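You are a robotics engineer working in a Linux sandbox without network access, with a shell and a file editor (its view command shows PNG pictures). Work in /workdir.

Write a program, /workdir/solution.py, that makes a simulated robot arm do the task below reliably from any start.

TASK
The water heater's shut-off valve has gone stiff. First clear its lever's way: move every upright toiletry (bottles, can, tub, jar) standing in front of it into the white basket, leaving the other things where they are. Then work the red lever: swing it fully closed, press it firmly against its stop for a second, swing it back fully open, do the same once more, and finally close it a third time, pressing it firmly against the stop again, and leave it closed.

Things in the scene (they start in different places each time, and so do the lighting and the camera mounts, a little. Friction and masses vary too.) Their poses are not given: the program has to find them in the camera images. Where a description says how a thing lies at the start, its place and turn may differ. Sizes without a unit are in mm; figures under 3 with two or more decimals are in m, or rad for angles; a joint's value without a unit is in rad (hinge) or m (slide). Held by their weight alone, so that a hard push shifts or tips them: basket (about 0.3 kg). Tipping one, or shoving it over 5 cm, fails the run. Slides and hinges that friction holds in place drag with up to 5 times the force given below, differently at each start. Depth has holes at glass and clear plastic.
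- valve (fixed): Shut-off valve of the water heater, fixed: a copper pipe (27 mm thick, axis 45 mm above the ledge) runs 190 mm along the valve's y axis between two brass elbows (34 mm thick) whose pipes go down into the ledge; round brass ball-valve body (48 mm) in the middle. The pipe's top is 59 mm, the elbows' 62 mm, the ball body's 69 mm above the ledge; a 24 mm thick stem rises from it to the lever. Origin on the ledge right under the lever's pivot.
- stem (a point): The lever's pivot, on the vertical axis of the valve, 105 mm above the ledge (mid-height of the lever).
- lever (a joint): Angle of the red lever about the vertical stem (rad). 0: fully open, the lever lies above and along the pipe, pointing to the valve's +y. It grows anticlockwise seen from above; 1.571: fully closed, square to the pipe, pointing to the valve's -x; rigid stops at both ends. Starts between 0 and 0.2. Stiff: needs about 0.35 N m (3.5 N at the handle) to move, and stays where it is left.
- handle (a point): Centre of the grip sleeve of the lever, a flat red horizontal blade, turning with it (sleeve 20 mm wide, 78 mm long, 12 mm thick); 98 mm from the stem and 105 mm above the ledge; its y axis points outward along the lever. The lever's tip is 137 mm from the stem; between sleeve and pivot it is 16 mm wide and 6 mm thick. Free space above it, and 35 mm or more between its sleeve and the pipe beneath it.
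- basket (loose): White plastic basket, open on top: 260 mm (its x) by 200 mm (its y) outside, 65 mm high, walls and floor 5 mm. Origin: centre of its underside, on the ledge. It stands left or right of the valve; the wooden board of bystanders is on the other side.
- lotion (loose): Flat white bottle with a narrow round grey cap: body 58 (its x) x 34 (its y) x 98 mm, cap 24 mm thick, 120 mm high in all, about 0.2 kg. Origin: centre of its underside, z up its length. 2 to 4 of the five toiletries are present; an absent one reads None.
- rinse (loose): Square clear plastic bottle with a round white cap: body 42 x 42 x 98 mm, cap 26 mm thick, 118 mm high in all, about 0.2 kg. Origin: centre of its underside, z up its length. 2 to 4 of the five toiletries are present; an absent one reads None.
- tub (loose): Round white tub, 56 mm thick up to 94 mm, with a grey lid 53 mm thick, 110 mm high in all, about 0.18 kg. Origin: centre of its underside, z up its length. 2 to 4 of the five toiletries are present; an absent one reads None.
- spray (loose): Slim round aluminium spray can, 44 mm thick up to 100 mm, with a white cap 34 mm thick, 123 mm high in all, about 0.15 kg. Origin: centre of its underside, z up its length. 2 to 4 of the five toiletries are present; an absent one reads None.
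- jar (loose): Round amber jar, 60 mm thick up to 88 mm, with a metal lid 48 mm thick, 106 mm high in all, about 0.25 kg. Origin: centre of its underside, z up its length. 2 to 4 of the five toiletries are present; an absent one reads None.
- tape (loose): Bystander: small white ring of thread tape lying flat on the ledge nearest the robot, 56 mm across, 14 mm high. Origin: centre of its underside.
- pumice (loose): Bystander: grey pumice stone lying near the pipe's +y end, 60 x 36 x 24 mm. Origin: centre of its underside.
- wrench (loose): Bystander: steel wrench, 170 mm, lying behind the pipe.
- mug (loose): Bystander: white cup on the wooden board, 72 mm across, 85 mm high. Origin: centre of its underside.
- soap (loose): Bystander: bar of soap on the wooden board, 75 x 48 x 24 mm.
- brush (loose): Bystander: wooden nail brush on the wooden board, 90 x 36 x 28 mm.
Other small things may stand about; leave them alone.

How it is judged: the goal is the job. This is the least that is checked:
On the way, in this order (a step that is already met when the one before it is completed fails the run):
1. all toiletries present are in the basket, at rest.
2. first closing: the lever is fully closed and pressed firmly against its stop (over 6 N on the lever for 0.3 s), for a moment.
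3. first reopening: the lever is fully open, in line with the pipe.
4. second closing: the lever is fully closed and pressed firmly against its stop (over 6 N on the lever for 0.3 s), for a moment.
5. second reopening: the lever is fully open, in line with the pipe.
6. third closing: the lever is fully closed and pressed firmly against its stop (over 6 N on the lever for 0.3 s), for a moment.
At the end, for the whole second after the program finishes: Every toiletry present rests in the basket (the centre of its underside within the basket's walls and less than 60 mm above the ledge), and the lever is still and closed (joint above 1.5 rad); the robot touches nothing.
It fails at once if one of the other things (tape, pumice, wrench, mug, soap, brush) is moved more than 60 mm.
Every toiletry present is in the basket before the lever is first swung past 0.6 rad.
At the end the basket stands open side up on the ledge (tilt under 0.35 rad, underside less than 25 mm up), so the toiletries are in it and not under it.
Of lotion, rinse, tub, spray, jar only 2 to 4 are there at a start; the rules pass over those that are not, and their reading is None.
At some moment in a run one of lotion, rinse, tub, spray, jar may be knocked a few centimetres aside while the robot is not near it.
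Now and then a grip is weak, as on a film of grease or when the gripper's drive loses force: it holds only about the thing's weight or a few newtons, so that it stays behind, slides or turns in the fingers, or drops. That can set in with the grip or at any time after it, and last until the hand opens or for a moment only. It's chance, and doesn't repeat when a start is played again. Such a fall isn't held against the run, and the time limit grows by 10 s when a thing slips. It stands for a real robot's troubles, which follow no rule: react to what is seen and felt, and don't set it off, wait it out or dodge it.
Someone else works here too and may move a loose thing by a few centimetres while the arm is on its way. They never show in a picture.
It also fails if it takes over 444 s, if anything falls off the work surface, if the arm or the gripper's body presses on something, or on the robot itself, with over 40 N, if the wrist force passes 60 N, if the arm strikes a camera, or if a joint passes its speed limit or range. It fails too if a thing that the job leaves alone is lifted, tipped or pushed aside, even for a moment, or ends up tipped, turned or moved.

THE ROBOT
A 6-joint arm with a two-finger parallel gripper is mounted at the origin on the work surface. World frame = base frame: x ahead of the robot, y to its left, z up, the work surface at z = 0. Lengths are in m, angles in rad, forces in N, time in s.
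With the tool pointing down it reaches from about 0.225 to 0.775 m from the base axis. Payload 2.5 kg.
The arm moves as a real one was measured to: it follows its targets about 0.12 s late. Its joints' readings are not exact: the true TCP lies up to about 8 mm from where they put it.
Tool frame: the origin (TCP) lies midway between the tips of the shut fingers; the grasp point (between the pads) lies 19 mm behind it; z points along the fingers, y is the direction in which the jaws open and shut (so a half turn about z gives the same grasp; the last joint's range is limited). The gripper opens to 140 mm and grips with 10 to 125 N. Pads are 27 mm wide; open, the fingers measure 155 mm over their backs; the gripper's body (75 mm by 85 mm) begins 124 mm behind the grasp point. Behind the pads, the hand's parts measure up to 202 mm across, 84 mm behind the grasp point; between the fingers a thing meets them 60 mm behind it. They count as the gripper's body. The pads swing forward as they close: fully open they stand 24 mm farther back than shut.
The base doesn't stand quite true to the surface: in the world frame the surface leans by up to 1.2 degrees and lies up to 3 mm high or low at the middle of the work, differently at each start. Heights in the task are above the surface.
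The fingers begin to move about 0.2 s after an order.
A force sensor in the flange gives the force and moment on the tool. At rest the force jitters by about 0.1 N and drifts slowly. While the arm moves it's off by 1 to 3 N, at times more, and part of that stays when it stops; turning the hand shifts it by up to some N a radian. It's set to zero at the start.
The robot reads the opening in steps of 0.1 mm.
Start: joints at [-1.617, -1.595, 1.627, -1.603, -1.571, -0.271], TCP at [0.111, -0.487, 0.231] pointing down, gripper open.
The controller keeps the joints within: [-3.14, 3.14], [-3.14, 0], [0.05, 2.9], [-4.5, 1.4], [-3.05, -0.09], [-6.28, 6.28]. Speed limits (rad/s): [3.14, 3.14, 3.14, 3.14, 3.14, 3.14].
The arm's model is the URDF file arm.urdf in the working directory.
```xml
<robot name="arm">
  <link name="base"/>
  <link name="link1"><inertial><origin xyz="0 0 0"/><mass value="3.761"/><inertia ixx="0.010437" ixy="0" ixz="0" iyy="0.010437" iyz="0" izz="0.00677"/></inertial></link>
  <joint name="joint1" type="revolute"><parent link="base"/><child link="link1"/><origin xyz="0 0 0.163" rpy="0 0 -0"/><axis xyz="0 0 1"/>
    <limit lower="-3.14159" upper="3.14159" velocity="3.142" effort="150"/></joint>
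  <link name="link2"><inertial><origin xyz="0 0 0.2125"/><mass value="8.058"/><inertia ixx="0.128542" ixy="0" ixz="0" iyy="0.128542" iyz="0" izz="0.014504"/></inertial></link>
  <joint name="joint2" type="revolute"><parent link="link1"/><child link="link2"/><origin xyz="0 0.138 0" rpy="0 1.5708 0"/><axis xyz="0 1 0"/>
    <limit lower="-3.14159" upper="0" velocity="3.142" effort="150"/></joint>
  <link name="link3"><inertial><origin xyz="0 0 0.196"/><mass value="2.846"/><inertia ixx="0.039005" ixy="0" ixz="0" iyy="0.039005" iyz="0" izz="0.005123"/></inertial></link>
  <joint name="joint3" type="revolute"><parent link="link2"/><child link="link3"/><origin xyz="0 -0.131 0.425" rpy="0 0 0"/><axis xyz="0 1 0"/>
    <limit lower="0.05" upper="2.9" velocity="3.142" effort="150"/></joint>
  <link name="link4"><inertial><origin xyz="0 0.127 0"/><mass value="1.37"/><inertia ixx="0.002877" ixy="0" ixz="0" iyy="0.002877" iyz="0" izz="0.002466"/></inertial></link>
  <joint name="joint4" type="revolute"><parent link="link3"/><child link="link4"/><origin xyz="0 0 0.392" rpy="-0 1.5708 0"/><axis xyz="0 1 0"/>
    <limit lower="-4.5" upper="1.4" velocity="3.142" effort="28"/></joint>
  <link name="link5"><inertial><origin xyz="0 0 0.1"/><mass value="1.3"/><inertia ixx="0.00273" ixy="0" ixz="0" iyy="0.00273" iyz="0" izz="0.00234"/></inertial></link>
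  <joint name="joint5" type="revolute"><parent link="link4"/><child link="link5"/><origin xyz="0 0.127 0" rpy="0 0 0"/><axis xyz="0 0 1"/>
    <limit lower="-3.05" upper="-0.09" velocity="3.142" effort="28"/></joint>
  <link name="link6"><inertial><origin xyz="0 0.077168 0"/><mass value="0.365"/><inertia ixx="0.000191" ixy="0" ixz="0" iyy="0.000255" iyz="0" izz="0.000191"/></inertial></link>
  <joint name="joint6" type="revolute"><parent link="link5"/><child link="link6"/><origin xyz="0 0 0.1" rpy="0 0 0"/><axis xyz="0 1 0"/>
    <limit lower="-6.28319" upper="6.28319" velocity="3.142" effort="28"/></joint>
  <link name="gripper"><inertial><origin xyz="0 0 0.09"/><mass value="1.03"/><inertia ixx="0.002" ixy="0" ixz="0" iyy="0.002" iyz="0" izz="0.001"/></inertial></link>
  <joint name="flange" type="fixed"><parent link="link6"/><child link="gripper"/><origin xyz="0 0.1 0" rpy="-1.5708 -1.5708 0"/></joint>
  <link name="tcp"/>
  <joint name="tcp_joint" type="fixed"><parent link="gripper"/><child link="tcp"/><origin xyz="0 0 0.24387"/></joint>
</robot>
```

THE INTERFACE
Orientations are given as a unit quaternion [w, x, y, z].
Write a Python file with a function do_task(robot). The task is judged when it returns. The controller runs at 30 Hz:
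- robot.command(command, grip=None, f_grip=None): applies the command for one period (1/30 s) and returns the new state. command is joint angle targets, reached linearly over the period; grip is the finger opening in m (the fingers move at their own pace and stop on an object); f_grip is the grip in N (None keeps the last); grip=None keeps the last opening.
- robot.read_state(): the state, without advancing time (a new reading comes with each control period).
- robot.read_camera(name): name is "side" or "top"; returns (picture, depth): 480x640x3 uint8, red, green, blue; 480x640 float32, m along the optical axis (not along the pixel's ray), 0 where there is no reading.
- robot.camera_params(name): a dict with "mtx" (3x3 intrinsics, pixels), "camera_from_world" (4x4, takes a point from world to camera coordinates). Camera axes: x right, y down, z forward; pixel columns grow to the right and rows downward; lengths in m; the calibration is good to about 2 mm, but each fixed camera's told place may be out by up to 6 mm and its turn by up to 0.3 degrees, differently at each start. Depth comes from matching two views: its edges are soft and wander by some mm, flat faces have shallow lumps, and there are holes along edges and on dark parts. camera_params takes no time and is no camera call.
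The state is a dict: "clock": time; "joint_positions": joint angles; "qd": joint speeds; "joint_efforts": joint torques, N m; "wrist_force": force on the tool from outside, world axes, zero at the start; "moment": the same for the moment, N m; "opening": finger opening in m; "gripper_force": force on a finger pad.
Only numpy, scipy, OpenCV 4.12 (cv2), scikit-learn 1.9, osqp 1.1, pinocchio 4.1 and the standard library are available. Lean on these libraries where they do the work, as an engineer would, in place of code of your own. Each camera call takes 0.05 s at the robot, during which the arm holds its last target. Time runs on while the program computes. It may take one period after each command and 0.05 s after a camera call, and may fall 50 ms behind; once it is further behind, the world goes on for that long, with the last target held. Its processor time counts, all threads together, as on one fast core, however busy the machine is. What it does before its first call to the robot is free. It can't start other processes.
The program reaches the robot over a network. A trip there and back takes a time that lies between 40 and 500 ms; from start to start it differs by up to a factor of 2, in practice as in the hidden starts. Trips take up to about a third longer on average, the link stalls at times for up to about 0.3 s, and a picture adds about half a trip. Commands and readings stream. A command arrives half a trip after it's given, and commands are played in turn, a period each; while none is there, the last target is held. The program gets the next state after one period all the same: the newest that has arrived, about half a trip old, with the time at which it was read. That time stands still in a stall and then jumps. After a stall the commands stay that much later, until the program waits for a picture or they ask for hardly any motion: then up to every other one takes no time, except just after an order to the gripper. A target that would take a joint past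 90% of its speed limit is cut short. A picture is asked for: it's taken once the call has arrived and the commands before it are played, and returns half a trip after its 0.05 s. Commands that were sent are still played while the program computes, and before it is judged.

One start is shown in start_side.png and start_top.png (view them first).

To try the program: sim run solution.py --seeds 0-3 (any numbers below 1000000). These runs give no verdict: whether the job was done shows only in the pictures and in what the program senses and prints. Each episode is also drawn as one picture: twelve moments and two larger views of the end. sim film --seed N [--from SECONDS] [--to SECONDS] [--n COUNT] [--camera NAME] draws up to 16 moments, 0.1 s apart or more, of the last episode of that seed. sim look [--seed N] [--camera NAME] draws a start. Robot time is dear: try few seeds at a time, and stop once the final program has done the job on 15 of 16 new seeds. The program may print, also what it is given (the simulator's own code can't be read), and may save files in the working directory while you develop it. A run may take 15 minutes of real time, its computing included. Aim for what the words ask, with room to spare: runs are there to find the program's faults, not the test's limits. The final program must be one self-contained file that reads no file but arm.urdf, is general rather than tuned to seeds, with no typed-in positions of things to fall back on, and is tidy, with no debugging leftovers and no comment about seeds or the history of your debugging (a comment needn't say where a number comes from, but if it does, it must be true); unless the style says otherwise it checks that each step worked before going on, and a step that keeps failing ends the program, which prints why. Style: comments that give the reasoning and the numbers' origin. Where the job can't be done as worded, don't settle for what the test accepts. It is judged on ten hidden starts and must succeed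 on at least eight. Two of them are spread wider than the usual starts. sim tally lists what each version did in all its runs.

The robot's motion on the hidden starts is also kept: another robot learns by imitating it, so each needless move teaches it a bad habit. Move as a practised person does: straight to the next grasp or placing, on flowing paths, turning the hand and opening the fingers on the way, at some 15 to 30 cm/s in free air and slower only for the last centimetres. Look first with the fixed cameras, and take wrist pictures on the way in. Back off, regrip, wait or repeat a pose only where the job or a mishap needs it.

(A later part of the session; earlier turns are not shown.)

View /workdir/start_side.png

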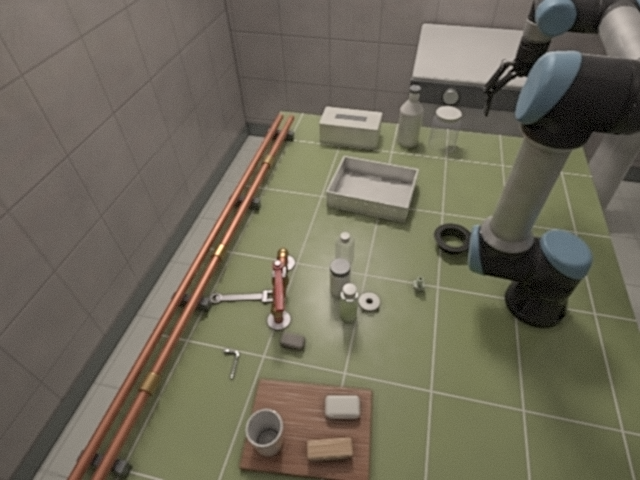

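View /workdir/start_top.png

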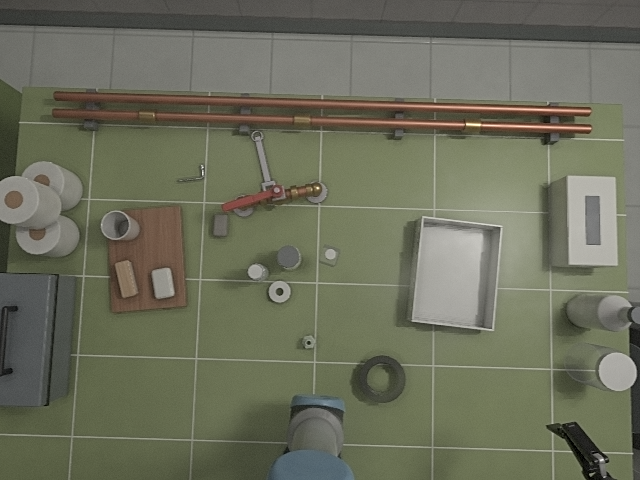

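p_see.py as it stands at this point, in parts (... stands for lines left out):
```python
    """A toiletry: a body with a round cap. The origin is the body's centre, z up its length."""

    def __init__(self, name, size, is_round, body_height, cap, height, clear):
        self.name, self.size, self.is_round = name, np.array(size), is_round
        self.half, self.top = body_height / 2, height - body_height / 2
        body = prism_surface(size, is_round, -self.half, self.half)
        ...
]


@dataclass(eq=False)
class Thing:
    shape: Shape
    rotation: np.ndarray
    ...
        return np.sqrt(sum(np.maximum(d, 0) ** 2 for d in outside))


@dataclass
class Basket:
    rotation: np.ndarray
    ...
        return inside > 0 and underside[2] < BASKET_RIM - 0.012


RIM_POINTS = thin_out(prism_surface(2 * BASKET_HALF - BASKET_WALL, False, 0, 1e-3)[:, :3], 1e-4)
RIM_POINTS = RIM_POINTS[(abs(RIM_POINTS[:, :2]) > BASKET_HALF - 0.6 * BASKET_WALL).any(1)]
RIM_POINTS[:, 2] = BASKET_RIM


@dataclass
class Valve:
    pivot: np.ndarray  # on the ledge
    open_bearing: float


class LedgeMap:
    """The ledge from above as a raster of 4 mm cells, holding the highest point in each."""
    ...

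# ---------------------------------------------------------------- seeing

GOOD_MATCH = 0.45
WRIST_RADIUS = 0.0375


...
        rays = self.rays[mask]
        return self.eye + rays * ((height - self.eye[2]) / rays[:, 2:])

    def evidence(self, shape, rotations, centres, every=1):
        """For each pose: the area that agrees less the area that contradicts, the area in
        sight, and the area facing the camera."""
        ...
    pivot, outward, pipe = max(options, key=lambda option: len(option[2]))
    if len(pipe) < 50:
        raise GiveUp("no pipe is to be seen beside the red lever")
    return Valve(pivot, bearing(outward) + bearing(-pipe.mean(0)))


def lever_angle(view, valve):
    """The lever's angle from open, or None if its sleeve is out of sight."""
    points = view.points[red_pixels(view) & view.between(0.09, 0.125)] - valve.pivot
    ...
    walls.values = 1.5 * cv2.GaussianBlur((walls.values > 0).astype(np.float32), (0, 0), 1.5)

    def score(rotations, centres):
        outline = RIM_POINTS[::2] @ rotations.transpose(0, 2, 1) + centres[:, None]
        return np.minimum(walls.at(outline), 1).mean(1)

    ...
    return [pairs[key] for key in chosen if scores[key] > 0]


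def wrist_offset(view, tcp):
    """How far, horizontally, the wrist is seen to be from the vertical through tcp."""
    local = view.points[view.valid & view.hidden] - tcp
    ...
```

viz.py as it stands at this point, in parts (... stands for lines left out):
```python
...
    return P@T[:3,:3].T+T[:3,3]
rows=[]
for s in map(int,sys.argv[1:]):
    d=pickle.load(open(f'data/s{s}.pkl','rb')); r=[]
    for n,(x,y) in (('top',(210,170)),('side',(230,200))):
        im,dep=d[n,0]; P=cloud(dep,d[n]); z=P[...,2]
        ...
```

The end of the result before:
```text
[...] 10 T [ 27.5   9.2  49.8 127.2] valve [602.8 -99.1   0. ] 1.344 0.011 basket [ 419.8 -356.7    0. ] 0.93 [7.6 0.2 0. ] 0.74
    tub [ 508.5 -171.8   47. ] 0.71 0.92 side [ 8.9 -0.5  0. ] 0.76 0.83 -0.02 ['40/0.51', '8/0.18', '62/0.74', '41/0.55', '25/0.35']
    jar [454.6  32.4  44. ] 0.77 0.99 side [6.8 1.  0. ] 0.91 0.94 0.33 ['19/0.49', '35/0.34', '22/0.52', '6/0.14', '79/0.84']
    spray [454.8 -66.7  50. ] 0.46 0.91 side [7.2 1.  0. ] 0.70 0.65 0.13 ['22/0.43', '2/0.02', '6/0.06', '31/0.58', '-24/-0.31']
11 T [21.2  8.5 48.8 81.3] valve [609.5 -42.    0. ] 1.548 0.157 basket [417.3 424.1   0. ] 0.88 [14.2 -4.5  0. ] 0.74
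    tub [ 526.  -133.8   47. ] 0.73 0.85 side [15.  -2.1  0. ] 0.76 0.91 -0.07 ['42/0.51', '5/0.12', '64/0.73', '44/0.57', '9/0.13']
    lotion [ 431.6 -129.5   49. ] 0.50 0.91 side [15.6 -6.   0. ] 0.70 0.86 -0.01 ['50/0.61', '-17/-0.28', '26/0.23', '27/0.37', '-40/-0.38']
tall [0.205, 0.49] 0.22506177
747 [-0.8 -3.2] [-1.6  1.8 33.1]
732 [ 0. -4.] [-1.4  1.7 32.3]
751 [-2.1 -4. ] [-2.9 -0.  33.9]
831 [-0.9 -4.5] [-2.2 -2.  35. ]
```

```bash
cd /workdir; python - <<'E'
s=open('p_see.py').read()
s=s.replace("WRIST_RADIUS = 0.0375","WRIST_RADIUS = 0.036  # the 75 mm body, less the rounding that soft depth gives it")
s=s.replace("GOOD_MATCH = 0.45","# The right shape in the right pose matches at 0.45 to 0.95, least for small caps seen from above.\nSURE_MATCH, GOOD_MATCH, POOR_MATCH = 0.6, 0.45, 0.3")
s=s.replace('''    def evidence(self''','''    def silhouette(self, points):
        """The pixels that a convex body covers, with its soft edge."""
        image = (points - self.eye) @ self.projection.T
        hull = cv2.convexHull(np.rint(image[:, :2] / image[:, 2:]).astype(np.int32))
        return dilate(cv2.fillConvexPoly(np.zeros(self.depth.shape, np.uint8), hull, 1), 7)

    def evidence(self''')
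s=s.replace("self.name, self.size, self.is_round = name, np.array(size), is_round","self.name, self.size, self.is_round, self.cap = name, np.array(size), is_round, cap")
s=s.replace("    open_bearing: float\n","    open_bearing: float\n    angle: float  # of the lever, from open\n")
s=s.replace("    return Valve(pivot, bearing(outward) + bearing(-pipe.mean(0)))","    angle = -bearing(-pipe.mean(0))\n    return Valve(pivot, bearing(outward) - angle, angle)")
s=s.replace('''RIM_POINTS = thin_out(prism_surface(2 * BASKET_HALF - BASKET_WALL, False, 0, 1e-3)[:, :3], 1e-4)
RIM_POINTS = RIM_POINTS[(abs(RIM_POINTS[:, :2]) > BASKET_HALF - 0.6 * BASKET_WALL).any(1)]
RIM_POINTS[:, 2] = BASKET_RIM


''','')
s=s.replace('''@dataclass
class Basket:''','''RIM_POINTS = np.array([(x, y, BASKET_RIM) for x, y, z, *normal, _ in prism_surface(
    2 * BASKET_HALF - BASKET_WALL, False, -1e-3, 1e-3) if z > 0 and normal[2] == 0])


@dataclass
class Basket:''')
s=s.replace("outline = RIM_POINTS[::2] @","outline = RIM_POINTS[::3] @")
open('p_see.py','w').write(s)
E
cat > p_scene.py <<'E'


class Scene:
    """What is known of the ledge, kept up to date from every picture."""

    def __init__(self, robot):
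        self.top, self.side = Camera(robot, "top"), Camera(robot, "side")
        views = top, side = self.top.look(), self.side.look()
        plane = (self.top.level(top) + self.side.level(side)) / 2
        self.valve, self.basket = find_valve(top), find_basket(top)
        pairs = find_toiletries(top, side, self.valve)
        if len(pairs) < 2:
            raise GiveUp(f"{len(pairs)} toiletries found before the valve, of at least 2")
        # The top camera defines the ledge frame, and the side camera is shifted to agree.
        shift = np.mean([above.centre - aside.centre for above, aside in pairs], axis=0)
        self.side.pose = pin.SE3(np.eye(3), shift) * self.side.pose
        side.unproject()
        # The base is best guessed midway between the two. The ledge's height is known better
        # (3 mm) than a camera's (6 mm and more), so the measured one counts for only a third.
        self.ledge = levelling(plane * [1, 1, 1 / 3]) * pin.SE3(np.eye(3), -shift / 2)
        self.things = [fit(t.shape, views, t.rotation[None], t.centre[None])[0] for t, _ in pairs]
        self.old_holes = {view.camera: dilate(~view.valid & ~self.covered(view), 3) for view in views}
        self.clutter = self.clutter_in(top)
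        self.clutter_map = LedgeMap(self.clutter)
        self.clutter_map.values = cv2.dilate(self.clutter_map.values, np.ones((5, 5), np.uint8))

    def covered(self, view):
        """The pixels of the toiletries and the basket."""
        rim = self.basket.rim()
        bodies = [np.vstack([rim, rim * [1, 1, 0]])] + [t.surface() for t in self.things]
        return np.any([view.silhouette(body) for body in bodies], axis=0)

    def clutter_in(self, top):
        """Points on all else that rises from the ledge: the valve and what is to be left alone."""
        _, labels = cv2.connectedComponents(top.hidden.astype(np.uint8))
        arm = np.isin(labels, np.unique(labels[top.height > 0.35]))  # nothing else is that tall
        height = cv2.medianBlur(top.height, 5)  # takes the 2 mm noise well below the 14 mm tape
        points = top.points[(height > 0.008) & top.valid & ~arm & ~self.covered(top)]
        return thin_out(points, 0.005)

    def obstacles(self, but):
        """Points on everything but the given thing."""
        others = [thin_out(t.surface(), 0.005) for t in self.things if t is not but and not t.lost]
        return np.vstack([self.clutter, self.basket.rim(), *others])

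    def outside(self):
        return [t for t in self.things if t.lost or not self.basket.holds(t)]

    def update(self, views, held=None):
        """Follow the basket and the toiletries, any of which may have been moved or knocked."""
        self.follow_basket(views[0])
        doubtful = []
        for thing in self.things:
            if thing is not held and not self.confirm(thing, views):
                doubtful.append(thing)
        for thing in doubtful:
            self.search(thing, views, [t for t in self.things if t is not held and t not in doubtful])
        for thing in doubtful:  # again, now that the others are accounted for
            if thing.lost and len(doubtful) > 1:
                self.search(thing, views, [t for t in self.things if t is not held and not t.lost])

    def follow_basket(self, view):
        steps = np.arange(-0.06, 0.061, 0.012)
        found, score = fit_basket(view, *combine(
            rot_z(np.arange(-0.2, 0.21, 0.1)) @ self.basket.rotation,
            self.basket.centre + grid(steps, steps)))
        # A partly hidden outline can slide along its walls, so only a clear gain counts as a move.
        if score(found) > max(0.5, score(self.basket) + 0.25):
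            shift = found.centre - self.basket.centre
            for thing in self.things:
                if self.basket.holds(thing):
                    thing.centre = thing.centre + shift
            self.basket = found

    def confirm(self, thing, views):
        """True if the thing is where it was, or too much hidden to tell otherwise."""
        if thing.lost:
            return False
        if match(thing, views)[1] < 0.3:
            return True
        found, _ = fit(thing.shape, views, thing.rotation[None], thing.centre[None], not thing.upright)
        if match(found, views)[0] < GOOD_MATCH or np.linalg.norm(found.centre - thing.centre) > 0.008:
            return False
        thing.centre = (thing.centre + found.centre) / 2
        return True

    def search(self, thing, views, known):
        """Look for a thing, standing or fallen, among the pixels that nothing known explains."""
        seeds = []
        for view in views:
            raised = view.height > self.clutter_map.at(view.points) + 0.010
            wall = (abs(self.basket.depth_inside(view.points)) < 0.010) & (view.height < 0.075)
            view.free = np.where(view.valid, raised & ~wall, ~self.old_holes[view.camera])
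            view.free &= ~view.hidden
            for other in known:
                if other is not thing:
                    mask = view.silhouette(other.surface())
                    view.free[mask] &= view.valid[mask] & (other.distance(view.points[mask]) > 0.008)
            solid = cv2.erode(view.free.astype(np.uint8), np.ones((5, 5), np.uint8)) > 0
            seeds += [view.points[solid & view.valid], view.on_plane(solid & ~view.valid, 0.04)]
        seeds = thin_out(np.vstack(seeds), 0.012)
        # A knock moves a thing by a few cm, while a dropped one may roll anywhere.
        radius = 0.6 if thing.lost else 0.13
        seeds = seeds[np.linalg.norm((seeds - thing.centre)[:, :2], axis=1) < radius]
        shape, fits = thing.shape, []
        if len(seeds):
            floor = BASKET_WALL * (self.basket.depth_inside(seeds) > 0)
            standing = combine(shape.standing(), np.c_[seeds[:, :2], floor + shape.half])
            radius = shape.size.min() / 2
            lying = combine(shape.lying(), np.c_[seeds[:, :2], np.maximum(
                seeds[:, 2] - radius, floor + radius)])
            fits = [fit(shape, views, *standing), fit(shape, views, *lying, tumbled=True)]
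        fits = [(found, score) for found, score in fits
                if match(found, views)[0] > POOR_MATCH and match(found, views)[1] > 0.3]
        thing.lost = not fits
        if fits:
            found, _ = max(fits, key=lambda pair: pair[1])
            thing.rotation, thing.centre = found.rotation, found.centre
        for view in views:
            view.free = ~view.hidden
E
cat > p_act.py <<'E'


# ---------------------------------------------------------------- moving

SPEED, GENTLE_SPEED, ACCELERATION = 0.28, 0.08, 0.9
TURN_RADIUS = 0.15  # a radian of the hand's turn counts as this much path
HOVER = TALLEST + 0.027  # fingertips here pass over everything, with the arm's error to spare
ARCH = HOVER + 0.035


def round_corners(points, radius):
    """A polyline with a quadratic Bezier curve in place of each corner."""
    path, t = [points[0]], np.linspace(0, 1, 25)[:, None]
    for k in range(1, len(points) - 1):
        ends = []
        for other in (k - 1, k + 1):
            leg = points[other] - points[k]
            share = 1.0 if other in (0, len(points) - 1) else 0.5  # inner legs serve two corners
            ends.append(points[k] + leg * min(share, radius / max(np.linalg.norm(leg), 1e-9)))
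        path.extend((1 - t) ** 2 * ends[0] + 2 * t * (1 - t) * points[k] + t ** 2 * ends[1])
    return np.array(path + [points[-1]])


def timed(path, speed, gentle):
    """One point per period along a path, from rest to rest, and slow for its last `gentle` m."""
    along = np.r_[0, np.cumsum(np.linalg.norm(np.diff(path, axis=0), axis=1))]
    if along[-1] < 1e-5:
        return path[-1:]
    s = np.linspace(0, along[-1], 400)
    left = along[-1] - s
    speeds = np.sqrt(np.minimum.reduce([
        2 * ACCELERATION * s, 2 * ACCELERATION * left, np.full_like(s, speed ** 2),
        GENTLE_SPEED ** 2 + 2 * ACCELERATION * np.maximum(left - gentle, 0) + (gentle == 0)]))
    times = np.r_[0, np.cumsum(2 * np.diff(s) / (speeds[1:] + speeds[:-1]))]
    # A running mean over five periods takes the jerk out of the changes of speed.
    s = np.interp(np.arange(-DT, times[-1] + 3 * DT, DT), times, s)
    s = uniform_filter1d(s, 5, mode="nearest")
    return np.stack([np.interp(s, along, column) for column in path.T], -1)


class Arm:
    """Moves the hand, square to the ledge. A pose is the TCP's x, y, z and the jaws' bearing."""
    DOWN = np.array([[0.0, 1, 0], [1, 0, 0], [0, 0, -1]])  # jaws opening along x
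    METRIC = np.array([1, 1, 1, TURN_RADIUS])

    def __init__(self, robot, ledge):
        self.robot, self.ledge = robot, ledge
        self.model = pin.buildModelFromUrdf("arm.urdf")
        self.data, self.tcp = self.model.createData(), self.model.getFrameId("tcp")
        self.state = robot.read_state()
        self.joints = np.array(self.state["joint_positions"])
        self.opening, self.grip_force = self.state["opening"], GRIP_FORCE
        hand = ledge.inverse() * self.forward(self.joints)
        self.pose = np.r_[hand.translation, bearing(hand.rotation[:, 1])]
        # The hand starts square to the base, not the ledge; that tilt fades on the first move.
        self.tilt = pin.log3(hand.rotation @ (rot_z(self.pose[3]) @ self.DOWN).T)
        self.calibrated = False

    def forward(self, joints):
        pin.framesForwardKinematics(self.model, self.data, joints)
        return self.data.oMf[self.tcp].copy()

    def step(self, pose):
        """Command one period."""
        self.pose, self.tilt = np.array(pose), 0.93 * self.tilt
        rotation = pin.exp3(self.tilt) @ rot_z(pose[3]) @ self.DOWN
        goal, joints = self.ledge * pin.SE3(rotation, self.pose[:3]), self.joints.copy()
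        for _ in range(10):  # Newton's method from the last target, so the elbow never flips
            error = pin.log6(self.forward(joints).inverse() * goal).vector
            if abs(error).max() < 1e-6:
                break
            jacobian = pin.computeFrameJacobian(self.model, self.data, joints, self.tcp)
            joints += np.linalg.solve(jacobian, error)
        else:
            raise GiveUp(f"the arm cannot reach {np.round(pose[:3], 3)}")
        self.joints = joints
        self.state = self.robot.command(joints, grip=self.opening, f_grip=self.grip_force)

    def follow(self, poses, radius=0.05, speed=SPEED, gentle=0.0, stop=lambda: False):
        """Flow through the poses. Brakes and returns False as soon as stop() is true."""
        path = round_corners(np.vstack([self.pose, poses]) * self.METRIC, radius)
        for pose in timed(path, speed, gentle) / self.METRIC:
            velocity = pose - self.pose
            self.step(pose)
            if stop():
                for share in (0.6, 0.3, 0.1):
                    self.step(self.pose + share * velocity)
                return False
        return True

    def fly_to(self, goal, opening):
        """Take the empty hand up clear of everything and over to goal, opening on the way."""
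        def open_when_clear():
            if self.pose[2] > TALLEST + 0.01:
                self.opening = opening

        goal, via = np.array(goal), []
        if self.pose[2] < HOVER - 0.005:
            via.append(at_height(self.pose, ARCH))
        if np.linalg.norm((goal - self.pose)[:2]) > 0.1 and goal[2] < ARCH:
            via.append(at_height(goal, ARCH))
        self.follow(via + [goal], stop=open_when_clear)

    def wait(self, done, seconds):
        """Hold still until done() is true, for at most so long."""
        for _ in range(round(seconds / DT)):
            if done():
                return True
            self.step(self.pose)
        return done()

    def settled_opening(self):
        """The opening once the fingers stand still, pressing on something or shut."""
        seen = {}

        def settled():
            clock, opening = self.state["clock"], self.state["opening"]
            seen[clock] = opening
            earlier = [width for time, width in seen.items() if time < clock - 0.09]
            stopped = self.state["gripper_force"] > 0.5 or opening < self.opening + 0.001
            return stopped and bool(earlier) and abs(opening - earlier[-1]) < 0.0003

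        self.wait(settled, 2.5)
        return self.state["opening"]

    def force(self):
        return self.ledge.rotation.T @ self.state["wrist_force"]

    def calibrate(self, side):
        """Shift the ledge frame so that the hand is where the side camera sees it."""
        self.state = self.robot.read_state()
        tcp = self.ledge.actInv(self.forward(np.array(self.state["joint_positions"])).translation)
        offset = wrist_offset(side, tcp)
        if offset is not None and np.linalg.norm(offset) < 0.025:  # all stated errors together
            offset *= 0.6 if self.calibrated else 1.0  # later sightings also average the noise
            self.ledge = self.ledge * pin.SE3(np.eye(3), -np.r_[offset, 0])
            self.pose[:2] += offset
            self.calibrated = True


def at_height(pose, z):
    return np.array([pose[0], pose[1], z, pose[3]])


# ---------------------------------------------------------------- picking and placing

# The heaviest toiletry weighs 2.5 N. This holds it several times over, yet lets it slide in the
# pads, short of the wrist's limit, should it touch down early.
GRIP_FORCE = 18.0
MAX_TRIES = 6
AMPLE_GAP = 0.018


@dataclass
class Grasp:
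    thing: Thing
    pose: np.ndarray
    width: float
    opening: float
    gap: float
    cost: float


def hand_gaps(poses, opening, points):
    """For each pose, the least distance of the points from the hand and the space in its jaws.

    The profile is the stated pad, knuckle and body sizes, joined as the side camera shows them.
    """
    if len(points) == 0:
        return np.full(len(poses), np.inf)
    x, y, z = (points[None, :, k].astype(np.float32) - poses[:, k, None].astype(np.float32)
               for k in range(3))
    cos, sin = (f(poses[:, 3, None]).astype(np.float32) for f in (np.cos, np.sin))
    half_span = opening / 2 + 0.008 + 0.024 * np.clip(z / 0.09, 0, 1)
    half_width = 0.0135 + 0.030 * np.clip((z - 0.065) / 0.08, 0, 1)
    outside = (abs(x * cos + y * sin) - half_span, abs(y * cos - x * sin) - half_width, -z)
    return np.sqrt(sum(np.maximum(d, 0) ** 2 for d in outside).min(1))


def near(points, centre, radius):
    return points[np.linalg.norm((points - centre)[:, :2], axis=1) < radius]


def crowding(gaps):
    """Cost of a gap: none when ample, and rising ever more steeply as it closes."""
    return 4 * np.maximum(1 - gaps / AMPLE_GAP, 0) ** 2


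def plan_grasp(scene, thing, jaw_now):
    """The grasp from above with the most room about it and the least turning of the hand."""
    shape, surface = thing.shape, thing.surface()
    # Deep, for a long way to slide, but with the top 17 mm short of the palm (79 mm behind the
    # tips); on a fallen thing, below its centre, and 10 mm off the ledge for the arm's error.
    tips = max(surface[:, 2].max() - 0.062, thing.centre[2] - 0.014, 0.010)
    axis = thing.rotation[:, 2]
    if abs(axis[2]) < 0.8:  # fallen: across its length, shifted along it if need be
        jaws = np.array([bearing(axis) + np.pi / 2])
        shifts = [(s * heading(bearing(axis)) + z * UP, 15 * abs(s) + 60 * z)
                  for s in (0, -0.012, 0.012, -0.024, 0.024) for z in (0, 0.008)]
    else:  # standing: square to a face, and higher up if that clears the pipe or the rim
        jaws = np.arange(0, np.pi, np.pi / 18) if shape.is_round else (
            bearing(thing.rotation[:, 0]) + np.array([0, np.pi / 2]))
        shifts = [(0 * UP, 0), (0.018 * UP, 1.0)]
    points = near(scene.obstacles(thing), thing.centre, 0.16)
    grasps = []
    for jaw in jaw_now + wrap(jaws - jaw_now, np.pi):
        width = np.ptp(surface @ heading(jaw))
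        poses = np.array([np.r_[np.r_[thing.centre[:2], tips] + shift, jaw] for shift, _ in shifts])
        for slack, risk in ((0.032, 0), (0.022, 0.4), (0.014, 1.5)):
            opening = min(width + slack, MAX_OPENING)
            gaps = hand_gaps(poses, opening, points)
            costs = crowding(gaps) + [cost for _, cost in shifts] + risk
            costs += 0.25 * abs(jaw - jaw_now) + 10 * (width - shape.size.min()) + 10 * (gaps < 0.002)
            k = np.argmin(costs)
            grasps.append(Grasp(thing, poses[k], width, opening, gaps[k], costs[k]))
    return min(grasps, key=lambda grasp: grasp.cost)


def plan_placing(scene, grasp, opening):
    """The hand's pose for setting the thing down, and the thing as it will then stand.

    The basket's four quarters each take one thing with room for the fingers. The far ones are
    filled first, so that nothing is carried over what is already there.
    """
    thing, basket = grasp.thing, scene.basket
    local = grid(np.arange(-0.075, 0.076, 0.015), np.arange(-0.045, 0.046, 0.015))
    places = local @ basket.rotation.T + basket.centre
    off_quarter = np.linalg.norm(abs(local[:, :2]) - [0.060, 0.045], axis=1)
    preference = 20 * off_quarter - 2 * np.linalg.norm(places - thing.centre, axis=1)
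    preference += 100 * np.maximum(np.linalg.norm(places, axis=1) - (REACH[1] - 0.015), 0)
    rise = BASKET_WALL + 0.001 - thing.surface()[:, 2].min()
    points = thin_out(near(scene.obstacles(thing), basket.centre, 0.22), 0.008)
    options = []
    for turn in np.arange(-np.pi / 2, np.pi / 2, np.pi / 12):
        rotation = rot_z(turn)
        centres = places + (thing.centre[2] + rise) * UP
        tcp = centres + rotation @ (grasp.pose[:3] - thing.centre)
        poses = np.c_[tcp, np.full(len(tcp), grasp.pose[3] + turn)]
        placed = Thing(thing.shape, rotation @ thing.rotation, np.zeros(3))
        # Points above the thing's centre are in its way down, so they count as at its level.
        offsets = (points[None] - centres[:, None]).astype(np.float32)
        offsets[..., 2] = np.minimum(offsets[..., 2], 0)
        gaps = np.minimum(hand_gaps(poses, opening, points), placed.distance(offsets).min(1))
        costs = crowding(gaps) + preference + 0.25 * abs(turn)
        k = np.argmin(costs)
        options.append((costs[k], poses[k], Thing(thing.shape, placed.rotation, centres[k])))
    return min(options, key=lambda option: option[0])[1:]


def carrying_height(scene, grasp, goal):
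    """TCP height at which the thing clears all on its way, and the rim even if it slides down."""
    points, way = scene.obstacles(grasp.thing), (goal - grasp.pose)[:2]
    offsets = points[:, :2] - grasp.pose[:2]
    along = np.clip(offsets @ way / max(way @ way, 1e-6), 0, 1)
    beside = np.linalg.norm(offsets - along[:, None] * way, axis=1)
    highest = points[beside < (0.055 if grasp.thing.upright else 0.085), 2].max(initial=0)
    hanging = grasp.pose[2] - grasp.thing.surface()[:, 2].min()
    return hanging + max(highest + 0.04, BASKET_RIM + 0.07)


def look_from_hover(arm, scene):
    """The last look before going down: the side camera sees under the hand, and the hand."""
    side = scene.side.look()
    arm.calibrate(side)
    scene.update([side])
    return side


def look_for_lost(arm, scene):
    """Draw the hand back out of both cameras' way, and further aside if that isn't enough."""
    for azimuth in (np.clip(bearing(arm.pose), -1.0, 0.6), -1.2, 0.9):
        arm.fly_to(np.r_[0.29 * heading(azimuth)[:2], ARCH + 0.02, arm.pose[3]], 0.08)
        for _ in range(2):  # a second pair of pictures, as it may still have been tumbling
            views = [scene.top.look(), scene.side.look()]
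            scene.update(views)
            if not any(thing.lost for thing in scene.things):
                # Those left alone may have been moved too, and now the fingers go down to them.
                scene.clutter = thin_out(np.vstack([scene.clutter, scene.clutter_in(views[0])]), 0.005)
                return
    names = ", ".join(thing.shape.name for thing in scene.things if thing.lost)
    raise GiveUp(f"cannot find again: {names}")


def let_go(arm, opening):
    arm.opening = opening
    if not arm.wait(lambda: arm.state["opening"] > opening - 0.006, 2.5):
        raise GiveUp("the fingers do not open")


def pick(arm, scene, grasp):
    """Go to the thing, check it once more and grip it. Returns the grasp made, or None."""
    thing = grasp.thing
    for _ in range(4):
        arm.fly_to(at_height(grasp.pose, max(HOVER, grasp.pose[2] + 0.09)), grasp.opening)
        before = thing.centre
        look_from_hover(arm, scene)
        if thing.lost or scene.basket.holds(thing):
            return None
        grasp = plan_grasp(scene, thing, arm.pose[3])
        # A fallen thing may be rolling: it has to be seen twice in the same place.
        if thing.upright or np.linalg.norm(thing.centre - before) < 0.008:
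            break
    if grasp.gap < 0.002:
        print(f"no room for the fingers about the {thing.shape.name}")
        return None
    arm.opening = grasp.opening
    # Line up while the fingertips are still above everything, then straight down.
    aside = np.linalg.norm(((grasp.pose - arm.pose) * Arm.METRIC)[[0, 1, 3]])
    above = at_height(grasp.pose, arm.pose[2] - (0.015 if aside < 0.02 else 0))
    unloaded = arm.force()[2]
    if not arm.follow([above, grasp.pose], radius=0.015, speed=0.18, gentle=0.02,
                      stop=lambda: arm.force()[2] - unloaded > 10):
        print(f"the fingers met something on the way down to the {thing.shape.name}")
        thing.lost = True
        return None
    arm.opening = 0.0
    arm.step(arm.pose)
    scene.update([scene.top.look()], held=thing)  # the fingers close meanwhile
    width = arm.settled_opening()
    if not grasp.width - 0.012 < width < grasp.width + 0.012:
        print(f"gripped {width * 1000:.0f} mm, not the {thing.shape.name}'s {grasp.width * 1000:.0f}")
        let_go(arm, grasp.opening)
        thing.lost = True
        return None
    grasp.width = width
    return grasp


def place(arm, scene, grasp):
    """Carry the gripped thing to the basket and set it down, minding the grip all the way."""
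    thing, held = grasp.thing, grasp.width
    opening = min(held + 0.022, MAX_OPENING)
    goal, placed = plan_placing(scene, grasp, opening)
    height = carrying_height(scene, grasp, goal)

    def over_goal():
        return np.linalg.norm((arm.pose - goal)[:2]) < 0.02

    def slipping():
        # Were the thing to drop on the way down, shutting fingers would land on top of it before
        # the news arrived. Told to close only a little further, they pass down its sides.
        if over_goal():
            arm.opening = held - 0.002
        return abs(arm.state["opening"] - held) > 0.0015

    while True:
        way = [goal] if over_goal() else [at_height(arm.pose, height), at_height(goal, height), goal]
        if arm.follow(way, gentle=0.02, stop=slipping):
            break
        held = arm.settled_opening()
        if arm.state["gripper_force"] < 0.5 or held < 0.015:  # thinner than any cap
            print(f"the {thing.shape.name} slipped out")
            after_slip(arm, scene, grasp)
            return
        if thing.upright and held < grasp.width - 0.002 and abs(held - thing.shape.cap) < 0.003:
            # It hangs by its cap, so the fingertips have to stop above its shoulder.
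            print(f"the {thing.shape.name} slid down to its cap")
            goal[2] = placed.centre[2] + thing.shape.half + 0.005
    arm.opening = opening
    arm.step(arm.pose)
    thing.rotation, thing.centre = placed.rotation, placed.centre
    scene.update([scene.top.look()], held=thing)  # the fingers open meanwhile
    let_go(arm, opening)


def after_slip(arm, scene, grasp):
    """Often a thing that slips out just stays standing below the hand: look there first."""
    thing = grasp.thing
    arm.fly_to(at_height(arm.pose, max(arm.pose[2], HOVER)), grasp.opening)
    thing.lost = True
    look_from_hover(arm, scene)
    if not thing.upright:  # it may roll on, and one camera is too little to judge its pose
        thing.lost = True


def clear_toiletries(arm, scene):
    """Move the toiletries into the basket: those with room about them first, then the nearest."""
    while True:
        if any(thing.lost for thing in scene.things):
            look_for_lost(arm, scene)
        grasps = [plan_grasp(scene, thing, arm.pose[3]) for thing in scene.outside()]
        if not grasps:
            return
        grasp = min(grasps, key=lambda g: g.cost + 8 * np.linalg.norm(g.thing.centre - scene.basket.centre))
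        name = grasp.thing.shape.name
        grasp.thing.tries += 1
        if grasp.thing.tries > MAX_TRIES:
            raise GiveUp(f"the {name} is not in the basket after {MAX_TRIES} tries")
        if np.linalg.norm(grasp.pose[:2]) > REACH[1] + 0.02 or np.linalg.norm(grasp.pose[:2]) < REACH[0]:
            raise GiveUp(f"the {name} is out of reach")
        grasp = pick(arm, scene, grasp)
        if grasp:
            place(arm, scene, grasp)


# ---------------------------------------------------------------- the lever

class Lever:
    """Works the lever with a finger on either side of its sleeve.

    The fingers leave it a few mm of play, so an error in the pivot's place only makes a pad slide
    along the sleeve, where a tight grip would strain the stiff arm against the fixed valve.
    """
    RADIUS = 0.105  # keeps the 27 mm pads well inside the sleeve (59 to 137 mm)
    TIPS = LEVER_HEIGHT - 0.020  # 14 mm below the sleeve and 23 mm above the elbow
    WIDE, NARROW = 0.055, 0.029
    PLAY = (NARROW - SLEEVE_WIDTH) / 2 / RADIUS  # the hand leads the lever by this angle
    CLOSED = np.pi / 2
    STIFFNESS = 6500.0  # N/m, measured by pressing a pad on the stop
    DELAY = 0.55  # from a command to its force reading: a round trip and the arm's lag
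    FIRM, LIGHT = 15.0, 8.0  # on the stops, over and above the lever's drag

    def __init__(self, arm, scene):
        self.arm, self.scene, self.valve = arm, scene, scene.valve
        self.angle = self.valve.angle  # of the hand about the pivot, from open
        self.jaw = 0.0  # the jaws' bearing less that angle
        self.stops = {}  # by direction: the hand's angle when it last pressed on that stop

    def pose(self, angle, z=TIPS):
        place = self.valve.pivot + self.RADIUS * heading(self.valve.open_bearing + angle)
        return np.r_[place[:2], z, self.jaw + angle]

    def hover(self):
        """Go above the handle and look: at the lever, and that its way is still clear."""
        across = self.valve.open_bearing + self.angle + np.pi / 2
        self.jaw = self.arm.pose[3] + wrap(across - self.arm.pose[3], np.pi) - self.angle
        self.arm.fly_to(self.pose(self.angle, HOVER), self.WIDE)
        seen = lever_angle(look_from_hover(self.arm, self.scene), self.valve)
        if seen is not None and abs(seen - self.angle) > 0.08:  # beyond the picture's scatter
            self.angle = seen

    def engage(self):
        unloaded = self.arm.force()[2]
        self.stops = {}
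        if not self.arm.follow([self.pose(self.angle, HOVER - 0.015), self.pose(self.angle)],
                               radius=0.015, speed=0.18, gentle=0.02,
                               stop=lambda: self.arm.force()[2] - unloaded > 10):
            return False
        self.arm.opening = self.NARROW
        return True

    def release(self, direction):
        """Ease off the stop while opening and rising."""
        self.angle -= direction * (self.PLAY + self.FIRM / self.STIFFNESS / self.RADIUS)
        self.arm.opening = self.WIDE
        self.arm.follow([self.pose(self.angle), self.pose(self.angle, ARCH)], radius=0.004)

    def resistance(self, direction):
        """The force against the hand along its circle."""
        joints = np.array(self.arm.state["joint_positions"])
        tcp = self.arm.ledge.actInv(self.arm.forward(joints).translation)
        return -direction * self.arm.force() @ heading(bearing(tcp - self.valve.pivot) + np.pi / 2)

    def stroke(self, direction):
        """Swing closed (+1) or open (-1) and press on the stop. True if the stop was felt there."""
        expected = (self.CLOSED if direction > 0 else 0) + direction * self.PLAY
        # The pictures place a stop to a few mm, so the first swing ends 4 mm short of it.
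        end = self.stops.get(direction, expected - direction * 0.004 / self.RADIUS)
        forces = []

        def jammed():
            forces.append(self.resistance(direction))
            return np.linalg.norm(self.arm.force()) > 48  # the wrist's limit is 60 N

        arc = [self.pose(angle) for angle in np.linspace(self.angle, end, 60)]
        free = self.arm.follow(arc, radius=0, speed=0.24, gentle=0.015, stop=jammed)
        self.angle = self.arm.pose[3] - self.jaw
        if not free:
            return False
        # Readings lag, so the later ones are from mid-swing: the drag plus the sensor's offset.
        drag = np.median(forces[len(forces) * 2 // 3:])
        force, seconds = (self.FIRM, 1.0) if direction > 0 else (self.LIGHT, 0.0)
        if not self.press(direction, drag, force, seconds, direction in self.stops):
            return False
        self.stops[direction] = self.angle
        return abs(self.angle - expected) < 0.15

    def press(self, direction, drag, force, seconds, touching):
        """Creep on to the stop and hold it with `force` above the drag, for so many seconds.

        The force is read late, so the travel that cannot have been felt yet is counted as if it
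        had all gone into pressing (a Smith predictor). That bounds the overshoot, also in stalls.
        """
        arm, steps, stale, since = self.arm, [], 0, None
        for k in range(round(6 / DT)):
            felt = self.resistance(direction) - drag
            if felt < 0.6 * force:
                since = None
            elif since is None:
                since = arm.state["clock"]
            if since is not None and arm.state["clock"] - since >= seconds:
                return True
            window = round(self.DELAY / DT) + stale
            if touching and k < window:  # at a stop already learnt, whose force is yet to be read
                step = 0.0
            else:
                aim = force if felt > 0.4 * force else 22.0  # allows a brisker creep until contact
                shortfall = (aim - felt) / self.STIFFNESS - sum(steps[-window:])
                step = np.clip(shortfall * DT / 0.15, -0.012 * DT, 0.012 * DT)
            steps.append(step)
            self.angle += direction * step / self.RADIUS
            clock = arm.state["clock"]
            arm.step(self.pose(self.angle))
            stale = stale + 1 if arm.state["clock"] == clock else 0
        return False


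def do_job(robot):
    scene = Scene(robot)
    arm = Arm(robot, scene.ledge)
    lever = Lever(arm, scene)
    print("found:", ", ".join(thing.shape.name for thing in scene.things))
    while scene.outside():
        clear_toiletries(arm, scene)
        lever.hover()
    strokes = [+1, -1, +1, -1, +1]
    for _ in range(3):
        direction = 0
        if lever.engage():
            while strokes and lever.stroke(direction := strokes[0]):
                strokes.pop(0)
        lever.release(direction)
        side = scene.side.look()
        seen = lever_angle(side, scene.valve)
        if not strokes and (seen is None or seen > Lever.CLOSED - 0.15):
            scene.update([side])
            if scene.outside():
                raise GiveUp("the valve is closed, but not all toiletries are seen in the basket")
            print("done: toiletries in the basket, valve closed three times and left closed")
            return
        print("the lever did not reach its stop; taking hold again")
        strokes = strokes or [+1]
        lever.hover()
    raise GiveUp("the lever cannot be brought to its stop")


def do_task(robot):
    try:
        do_job(robot)
    except GiveUp as reason:
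        print("giving up:", reason)
E
cat > dbg.py <<'E'


# ---- development wrapper
import pickle, time
_real = do_task
class Spy:
    def __init__(s, r): s.r=r; s.log=[]; s.pics=[]; s.params={}
    def read_state(s): return s.r.read_state()
    def camera_params(s,n): s.params[n]=s.r.camera_params(n); return s.params[n]
    def read_camera(s,n):
        o=s.r.read_camera(n); s.pics.append((n,s.r.read_state(),o)); return o
    def command(s,q,grip=None,f_grip=None):
        st=s.r.command(q,grip=grip,f_grip=f_grip); s.log.append(np.r_[st['clock'],q,st['joint_positions'],st['wrist_force'],st['opening'],st['gripper_force'],grip]); return st
SPY=None
def T(): return '%.1f'%SPY.r.read_state()['clock']
def mm(a): return np.round(np.asarray(a)*1e3).astype(int)
def trace(owner,name,fmt):
    f=owner[name] if isinstance(owner,dict) else getattr(owner,name)
    def g(*a,**k):
        t=time.process_time(); r=f(*a,**k); print(T(),name,fmt(r,*a),'(%.0fms)'%((time.process_time()-t)*1e3)); return r
    owner.__setitem__(name,g) if isinstance(owner,dict) else setattr(owner,name,g)
G=globals()
trace(G,'wrist_offset',lambda r,*a:None if r is None else mm(r))
trace(G,'pick',lambda r,arm,sc,g:(g.thing.shape.name,r and (mm(r.pose[:3]).tolist(),'w',int(mm(r.width)),'gap',int(mm(min(r.gap,1))),'F',round(arm.state['gripper_force'],1))))
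trace(G,'plan_placing',lambda r,sc,g,o:(mm((r[1].centre-sc.basket.centre)@sc.basket.rotation).tolist(),round(r[0][3]-g.pose[3],2)))
trace(G,'lever_angle',lambda r,v,va:(r and round(r,3),round(va.angle,3)))
trace(Scene,'search',lambda r,s,t,v,k:(t.shape.name,[x.camera.name for x in v],'LOST' if t.lost else mm(t.centre).tolist(),np.round(t.rotation[:,2],2).tolist(),'%.2f %.2f'%match(t,v),s.basket.holds(t)))
trace(Lever,'press',lambda r,s,d,drag,*a:(r,d,'drag %.1f felt %.1f pad %.1f'%(drag,s.resistance(d)-drag,2*s.arm.state['gripper_force']),'angle %.3f'%s.angle))
def do_task(robot):
    global SPY
    SPY=Spy(robot)
    try: _real(SPY)
    finally:
        i=int(abs(SPY.params['top']['camera_from_world'][0,0])*1e7)
        pickle.dump(dict(log=np.array(SPY.log),pics=SPY.pics,params=SPY.params),open(f'data/r{i}.pkl','wb')); print('ID',i)
E
cat > mk.sh <<'E'
cat p_head.py p_see.py p_scene.py p_act.py > solution.py; cat solution.py dbg.py > dev.py
E
sh mk.sh; cat > fake.py <<'E'
import pickle,sys
exec(open('solution.py').read())
import time
for s in range(12):
    d=pickle.load(open(f'data/s{s}.pkl','rb'))
    class R:
        def camera_params(s,n): return d[n]
        def read_camera(s,n): return d[n,0]
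    t=time.time(); sc=Scene(R()); t1=time.time()
    for n in (sc.top,sc.side):
        v=View(n,*d[n.name,1]); print([sc.confirm(x,[v]) for x in sc.things],end=' ')
        b=sc.basket; sc.follow_basket(v); print(b is sc.basket,end=' ')
    t2=time.time(); print(s,len(sc.clutter),round(t1-t,2),round(t2-t1,2))
    while sc.outside():
        t=time.time(); gs=[plan_grasp(sc,x,3.) for x in sc.outside()]; g=min(gs,key=lambda g: g.cost + 8 * np.linalg.norm(g.thing.centre - sc.basket.centre)); t1=time.time()
        p,th=plan_placing(sc,g,g.width+.022); t2=time.time()
        print('   ',g.thing.shape.name,g.pose.round(3),'w %.3f o %.3f gap %.3f'%(g.width,g.opening,g.gap),((th.centre-sc.basket.centre)@sc.basket.rotation).round(3),'turn %.2f h %.3f r %.3f'%(p[3]-g.pose[3],carrying_height(sc,g,p),np.hypot(*p[:2])),'%.0f %.0f ms'%((t1-t)*1e3,(t2-t1)*1e3))
        g.thing.rotation,g.thing.centre=th.rotation,th.centre
E
OMP_NUM_THREADS=1 python fake.py
```

```text
[True, True, True, True] True [True, True, True, True] True 0 10132 0.55 0.08
    tub [ 0.485 -0.018  0.048  2.967] w 0.056 o 0.088 gap 0.045 [-0.06  -0.045  0.053] turn -0.00 h 0.183 r 0.546 24 13 ms
    jar [0.507 0.068 0.044 2.967] w 0.060 o 0.092 gap 0.036 [ 0.06  -0.045  0.05 ] turn -0.26 h 0.179 r 0.651 17 16 ms
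    rinse [0.58  0.154 0.056 4.066] w 0.042 o 0.074 gap 0.037 [-0.06   0.045  0.055] turn -0.26 h 0.191 r 0.503 10 17 ms
    spray [0.496 0.171 0.061 2.967] w 0.044 o 0.076 gap 0.054 [0.06  0.045 0.056] turn -0.00 h 0.196 r 0.615 7 20 ms
[True, True, True] True [True, True, True] True 1 9391 0.45 0.07
    jar [0.583 0.021 0.044 2.793] w 0.060 o 0.092 gap 0.020 [-0.06  -0.045  0.05 ] turn 0.26 h 0.179 r 0.473 11 11 ms
    lotion [0.452 0.183 0.058 4.514] w 0.034 o 0.066 gap 0.045 [ 0.06  -0.045  0.055] turn 0.00 h 0.193 r 0.574 3 12 ms
    rinse [0.541 0.196 0.056 3.718] w 0.042 o 0.074 gap 0.018 [-0.06   0.045  0.055] turn -0.00 h 0.191 r 0.426 2 14 ms
[True, True, True] True [True, True, True] True 2 10360 0.3 0.04
    spray [ 0.474 -0.1    0.061  2.967] w 0.044 o 0.076 gap 0.082 [-0.06   0.045  0.056] turn -0.00 h 0.196 r 0.649 10 8 ms
    tub [0.599 0.06  0.048 3.665] w 0.056 o 0.088 gap 0.018 [0.06  0.045 0.053] turn -0.26 h 0.183 r 0.543 6 9 ms
    rinse [0.518 0.084 0.056 2.852] w 0.042 o 0.074 gap 0.045 [-0.06  -0.045  0.055] turn -0.00 h 0.191 r 0.616 1 10 ms
[False, True] True [True, True] True 3 10670 0.24 0.04
    lotion [ 0.643 -0.097  0.058  1.628] w 0.034 o 0.066 gap 0.032 [0.06  0.045 0.055] turn -0.26 h 0.193 r 0.636 6 12 ms
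    jar [0.551 0.068 0.044 2.793] w 0.060 o 0.092 gap 0.019 [-0.06   0.045  0.05 ] turn -0.26 h 0.179 r 0.728 5 16 ms
[True, False, True] True [True, True, True] True 4 10340 0.3 0.04
    lotion [ 0.578 -0.186  0.058  2.114] w 0.034 o 0.066 gap 0.033 [0.06  0.045 0.055] turn 0.26 h 0.193 r 0.625 9 10 ms
    tub [ 0.48  -0.172  0.048  2.967] w 0.056 o 0.088 gap 0.067 [-0.06   0.045  0.053] turn -0.00 h 0.183 r 0.728 8 11 ms
    spray [0.502 0.01  0.061 2.967] w 0.044 o 0.076 gap 0.048 [-0.06  -0.045  0.056] turn -0.00 h 0.196 r 0.689 4 14 ms
[True, True] True [True, True] True 5 9867 0.22 0.04
    lotion [ 0.438 -0.021  0.058  3.123] w 0.058 o 0.090 gap 0.048 [ 0.06  -0.045  0.055] turn -0.00 h 0.193 r 0.592 2 6 ms
    rinse [ 0.523 -0.101  0.056  3.374] w 0.042 o 0.074 gap 0.024 [-0.06  -0.045  0.055] turn -0.00 h 0.210 r 0.667 1 8 ms
[True, True, True, True] False [True, True, True, True] True 6 10061 0.32 0.05
    spray [0.475 0.138 0.061 2.967] w 0.044 o 0.076 gap 0.030 [ 0.06  -0.045  0.056] turn -0.00 h 0.196 r 0.689 11 17 ms
    jar [0.506 0.058 0.044 2.967] w 0.060 o 0.092 gap 0.036 [-0.06   0.045  0.05 ] turn -0.00 h 0.179 r 0.717 7 20 ms
    rinse [ 0.602 -0.027  0.056  1.953] w 0.042 o 0.074 gap 0.040 [0.06  0.045 0.055] turn 0.52 h 0.191 r 0.625 2 20 ms
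    lotion [ 0.514 -0.037  0.058  2.866] w 0.058 o 0.090 gap 0.093 [-0.045 -0.03   0.055] turn -0.00 h 0.210 r 0.753 1 20 ms
[True, True, True] True [True, True, True] True 7 10153 0.26 0.04
    jar [ 0.477 -0.072  0.044  2.967] w 0.060 o 0.092 gap 0.042 [-0.06  -0.045  0.05 ] turn 0.26 h 0.179 r 0.501 10 8 ms
    rinse [0.514 0.016 0.056 2.65 ] w 0.042 o 0.074 gap 0.052 [ 0.06  -0.045  0.055] turn -0.00 h 0.191 r 0.597 5 9 ms
    spray [0.594 0.088 0.061 2.967] w 0.044 o 0.076 gap 0.021 [-0.06   0.045  0.056] turn -0.00 h 0.196 r 0.447 5 12 ms
[True, True] True [True, True] True 8 10476 0.24 0.04
    jar [0.487 0.113 0.044 2.967] w 0.060 o 0.092 gap 0.029 [ 0.06  -0.045  0.05 ] turn -0.26 h 0.179 r 0.624 8 8 ms
    tub [ 0.542 -0.091  0.048  2.967] w 0.056 o 0.088 gap 0.020 [-0.06  -0.045  0.053] turn -0.00 h 0.183 r 0.719 4 11 ms
[True, True, True, True] True [True, True, True, True] True 9 10374 0.31 0.05
    spray [0.451 0.11  0.061 2.967] w 0.044 o 0.076 gap 0.055 [0.06  0.045 0.056] turn -0.00 h 0.196 r 0.680 10 8 ms
    rinse [0.478 0.015 0.056 2.989] w 0.042 o 0.074 gap 0.037 [-0.06   0.045  0.055] turn -0.00 h 0.191 r 0.588 6 9 ms
    jar [ 0.462 -0.077  0.044  2.618] w 0.060 o 0.092 gap 0.023 [ 0.06 -0.03  0.05] turn -0.00 h 0.190 r 0.639 5 12 ms
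    lotion [ 0.561 -0.064  0.058  4.525] w 0.034 o 0.066 gap 0.041 [-0.06  -0.045  0.055] turn 0.26 h 0.193 r 0.530 1 12 ms
[True, True, True] True [True, True, True] True 10 10565 0.28 0.05
    tub [ 0.51  -0.173  0.048  2.443] w 0.056 o 0.088 gap 0.017 [-0.06  -0.045  0.053] turn 0.26 h 0.183 r 0.547 20 12 ms
    spray [ 0.455 -0.066  0.061  2.967] w 0.044 o 0.076 gap 0.054 [ 0.06  -0.045  0.056] turn -0.00 h 0.196 r 0.626 13 15 ms
    jar [0.454 0.033 0.044 2.967] w 0.060 o 0.092 gap 0.027 [-0.06   0.045  0.05 ] turn 0.26 h 0.179 r 0.478 6 17 ms
[True, True] True [True, True] True 11 11165 0.25 0.04
    tub [ 0.526 -0.132  0.048  2.269] w 0.056 o 0.088 gap 0.026 [ 0.06  -0.045  0.053] turn 0.26 h 0.183 r 0.598 10 16 ms
    lotion [ 0.432 -0.13   0.058  3.297] w 0.058 o 0.090 gap 0.091 [-0.06  -0.045  0.055] turn -0.00 h 0.193 r 0.668 1 14 ms
```

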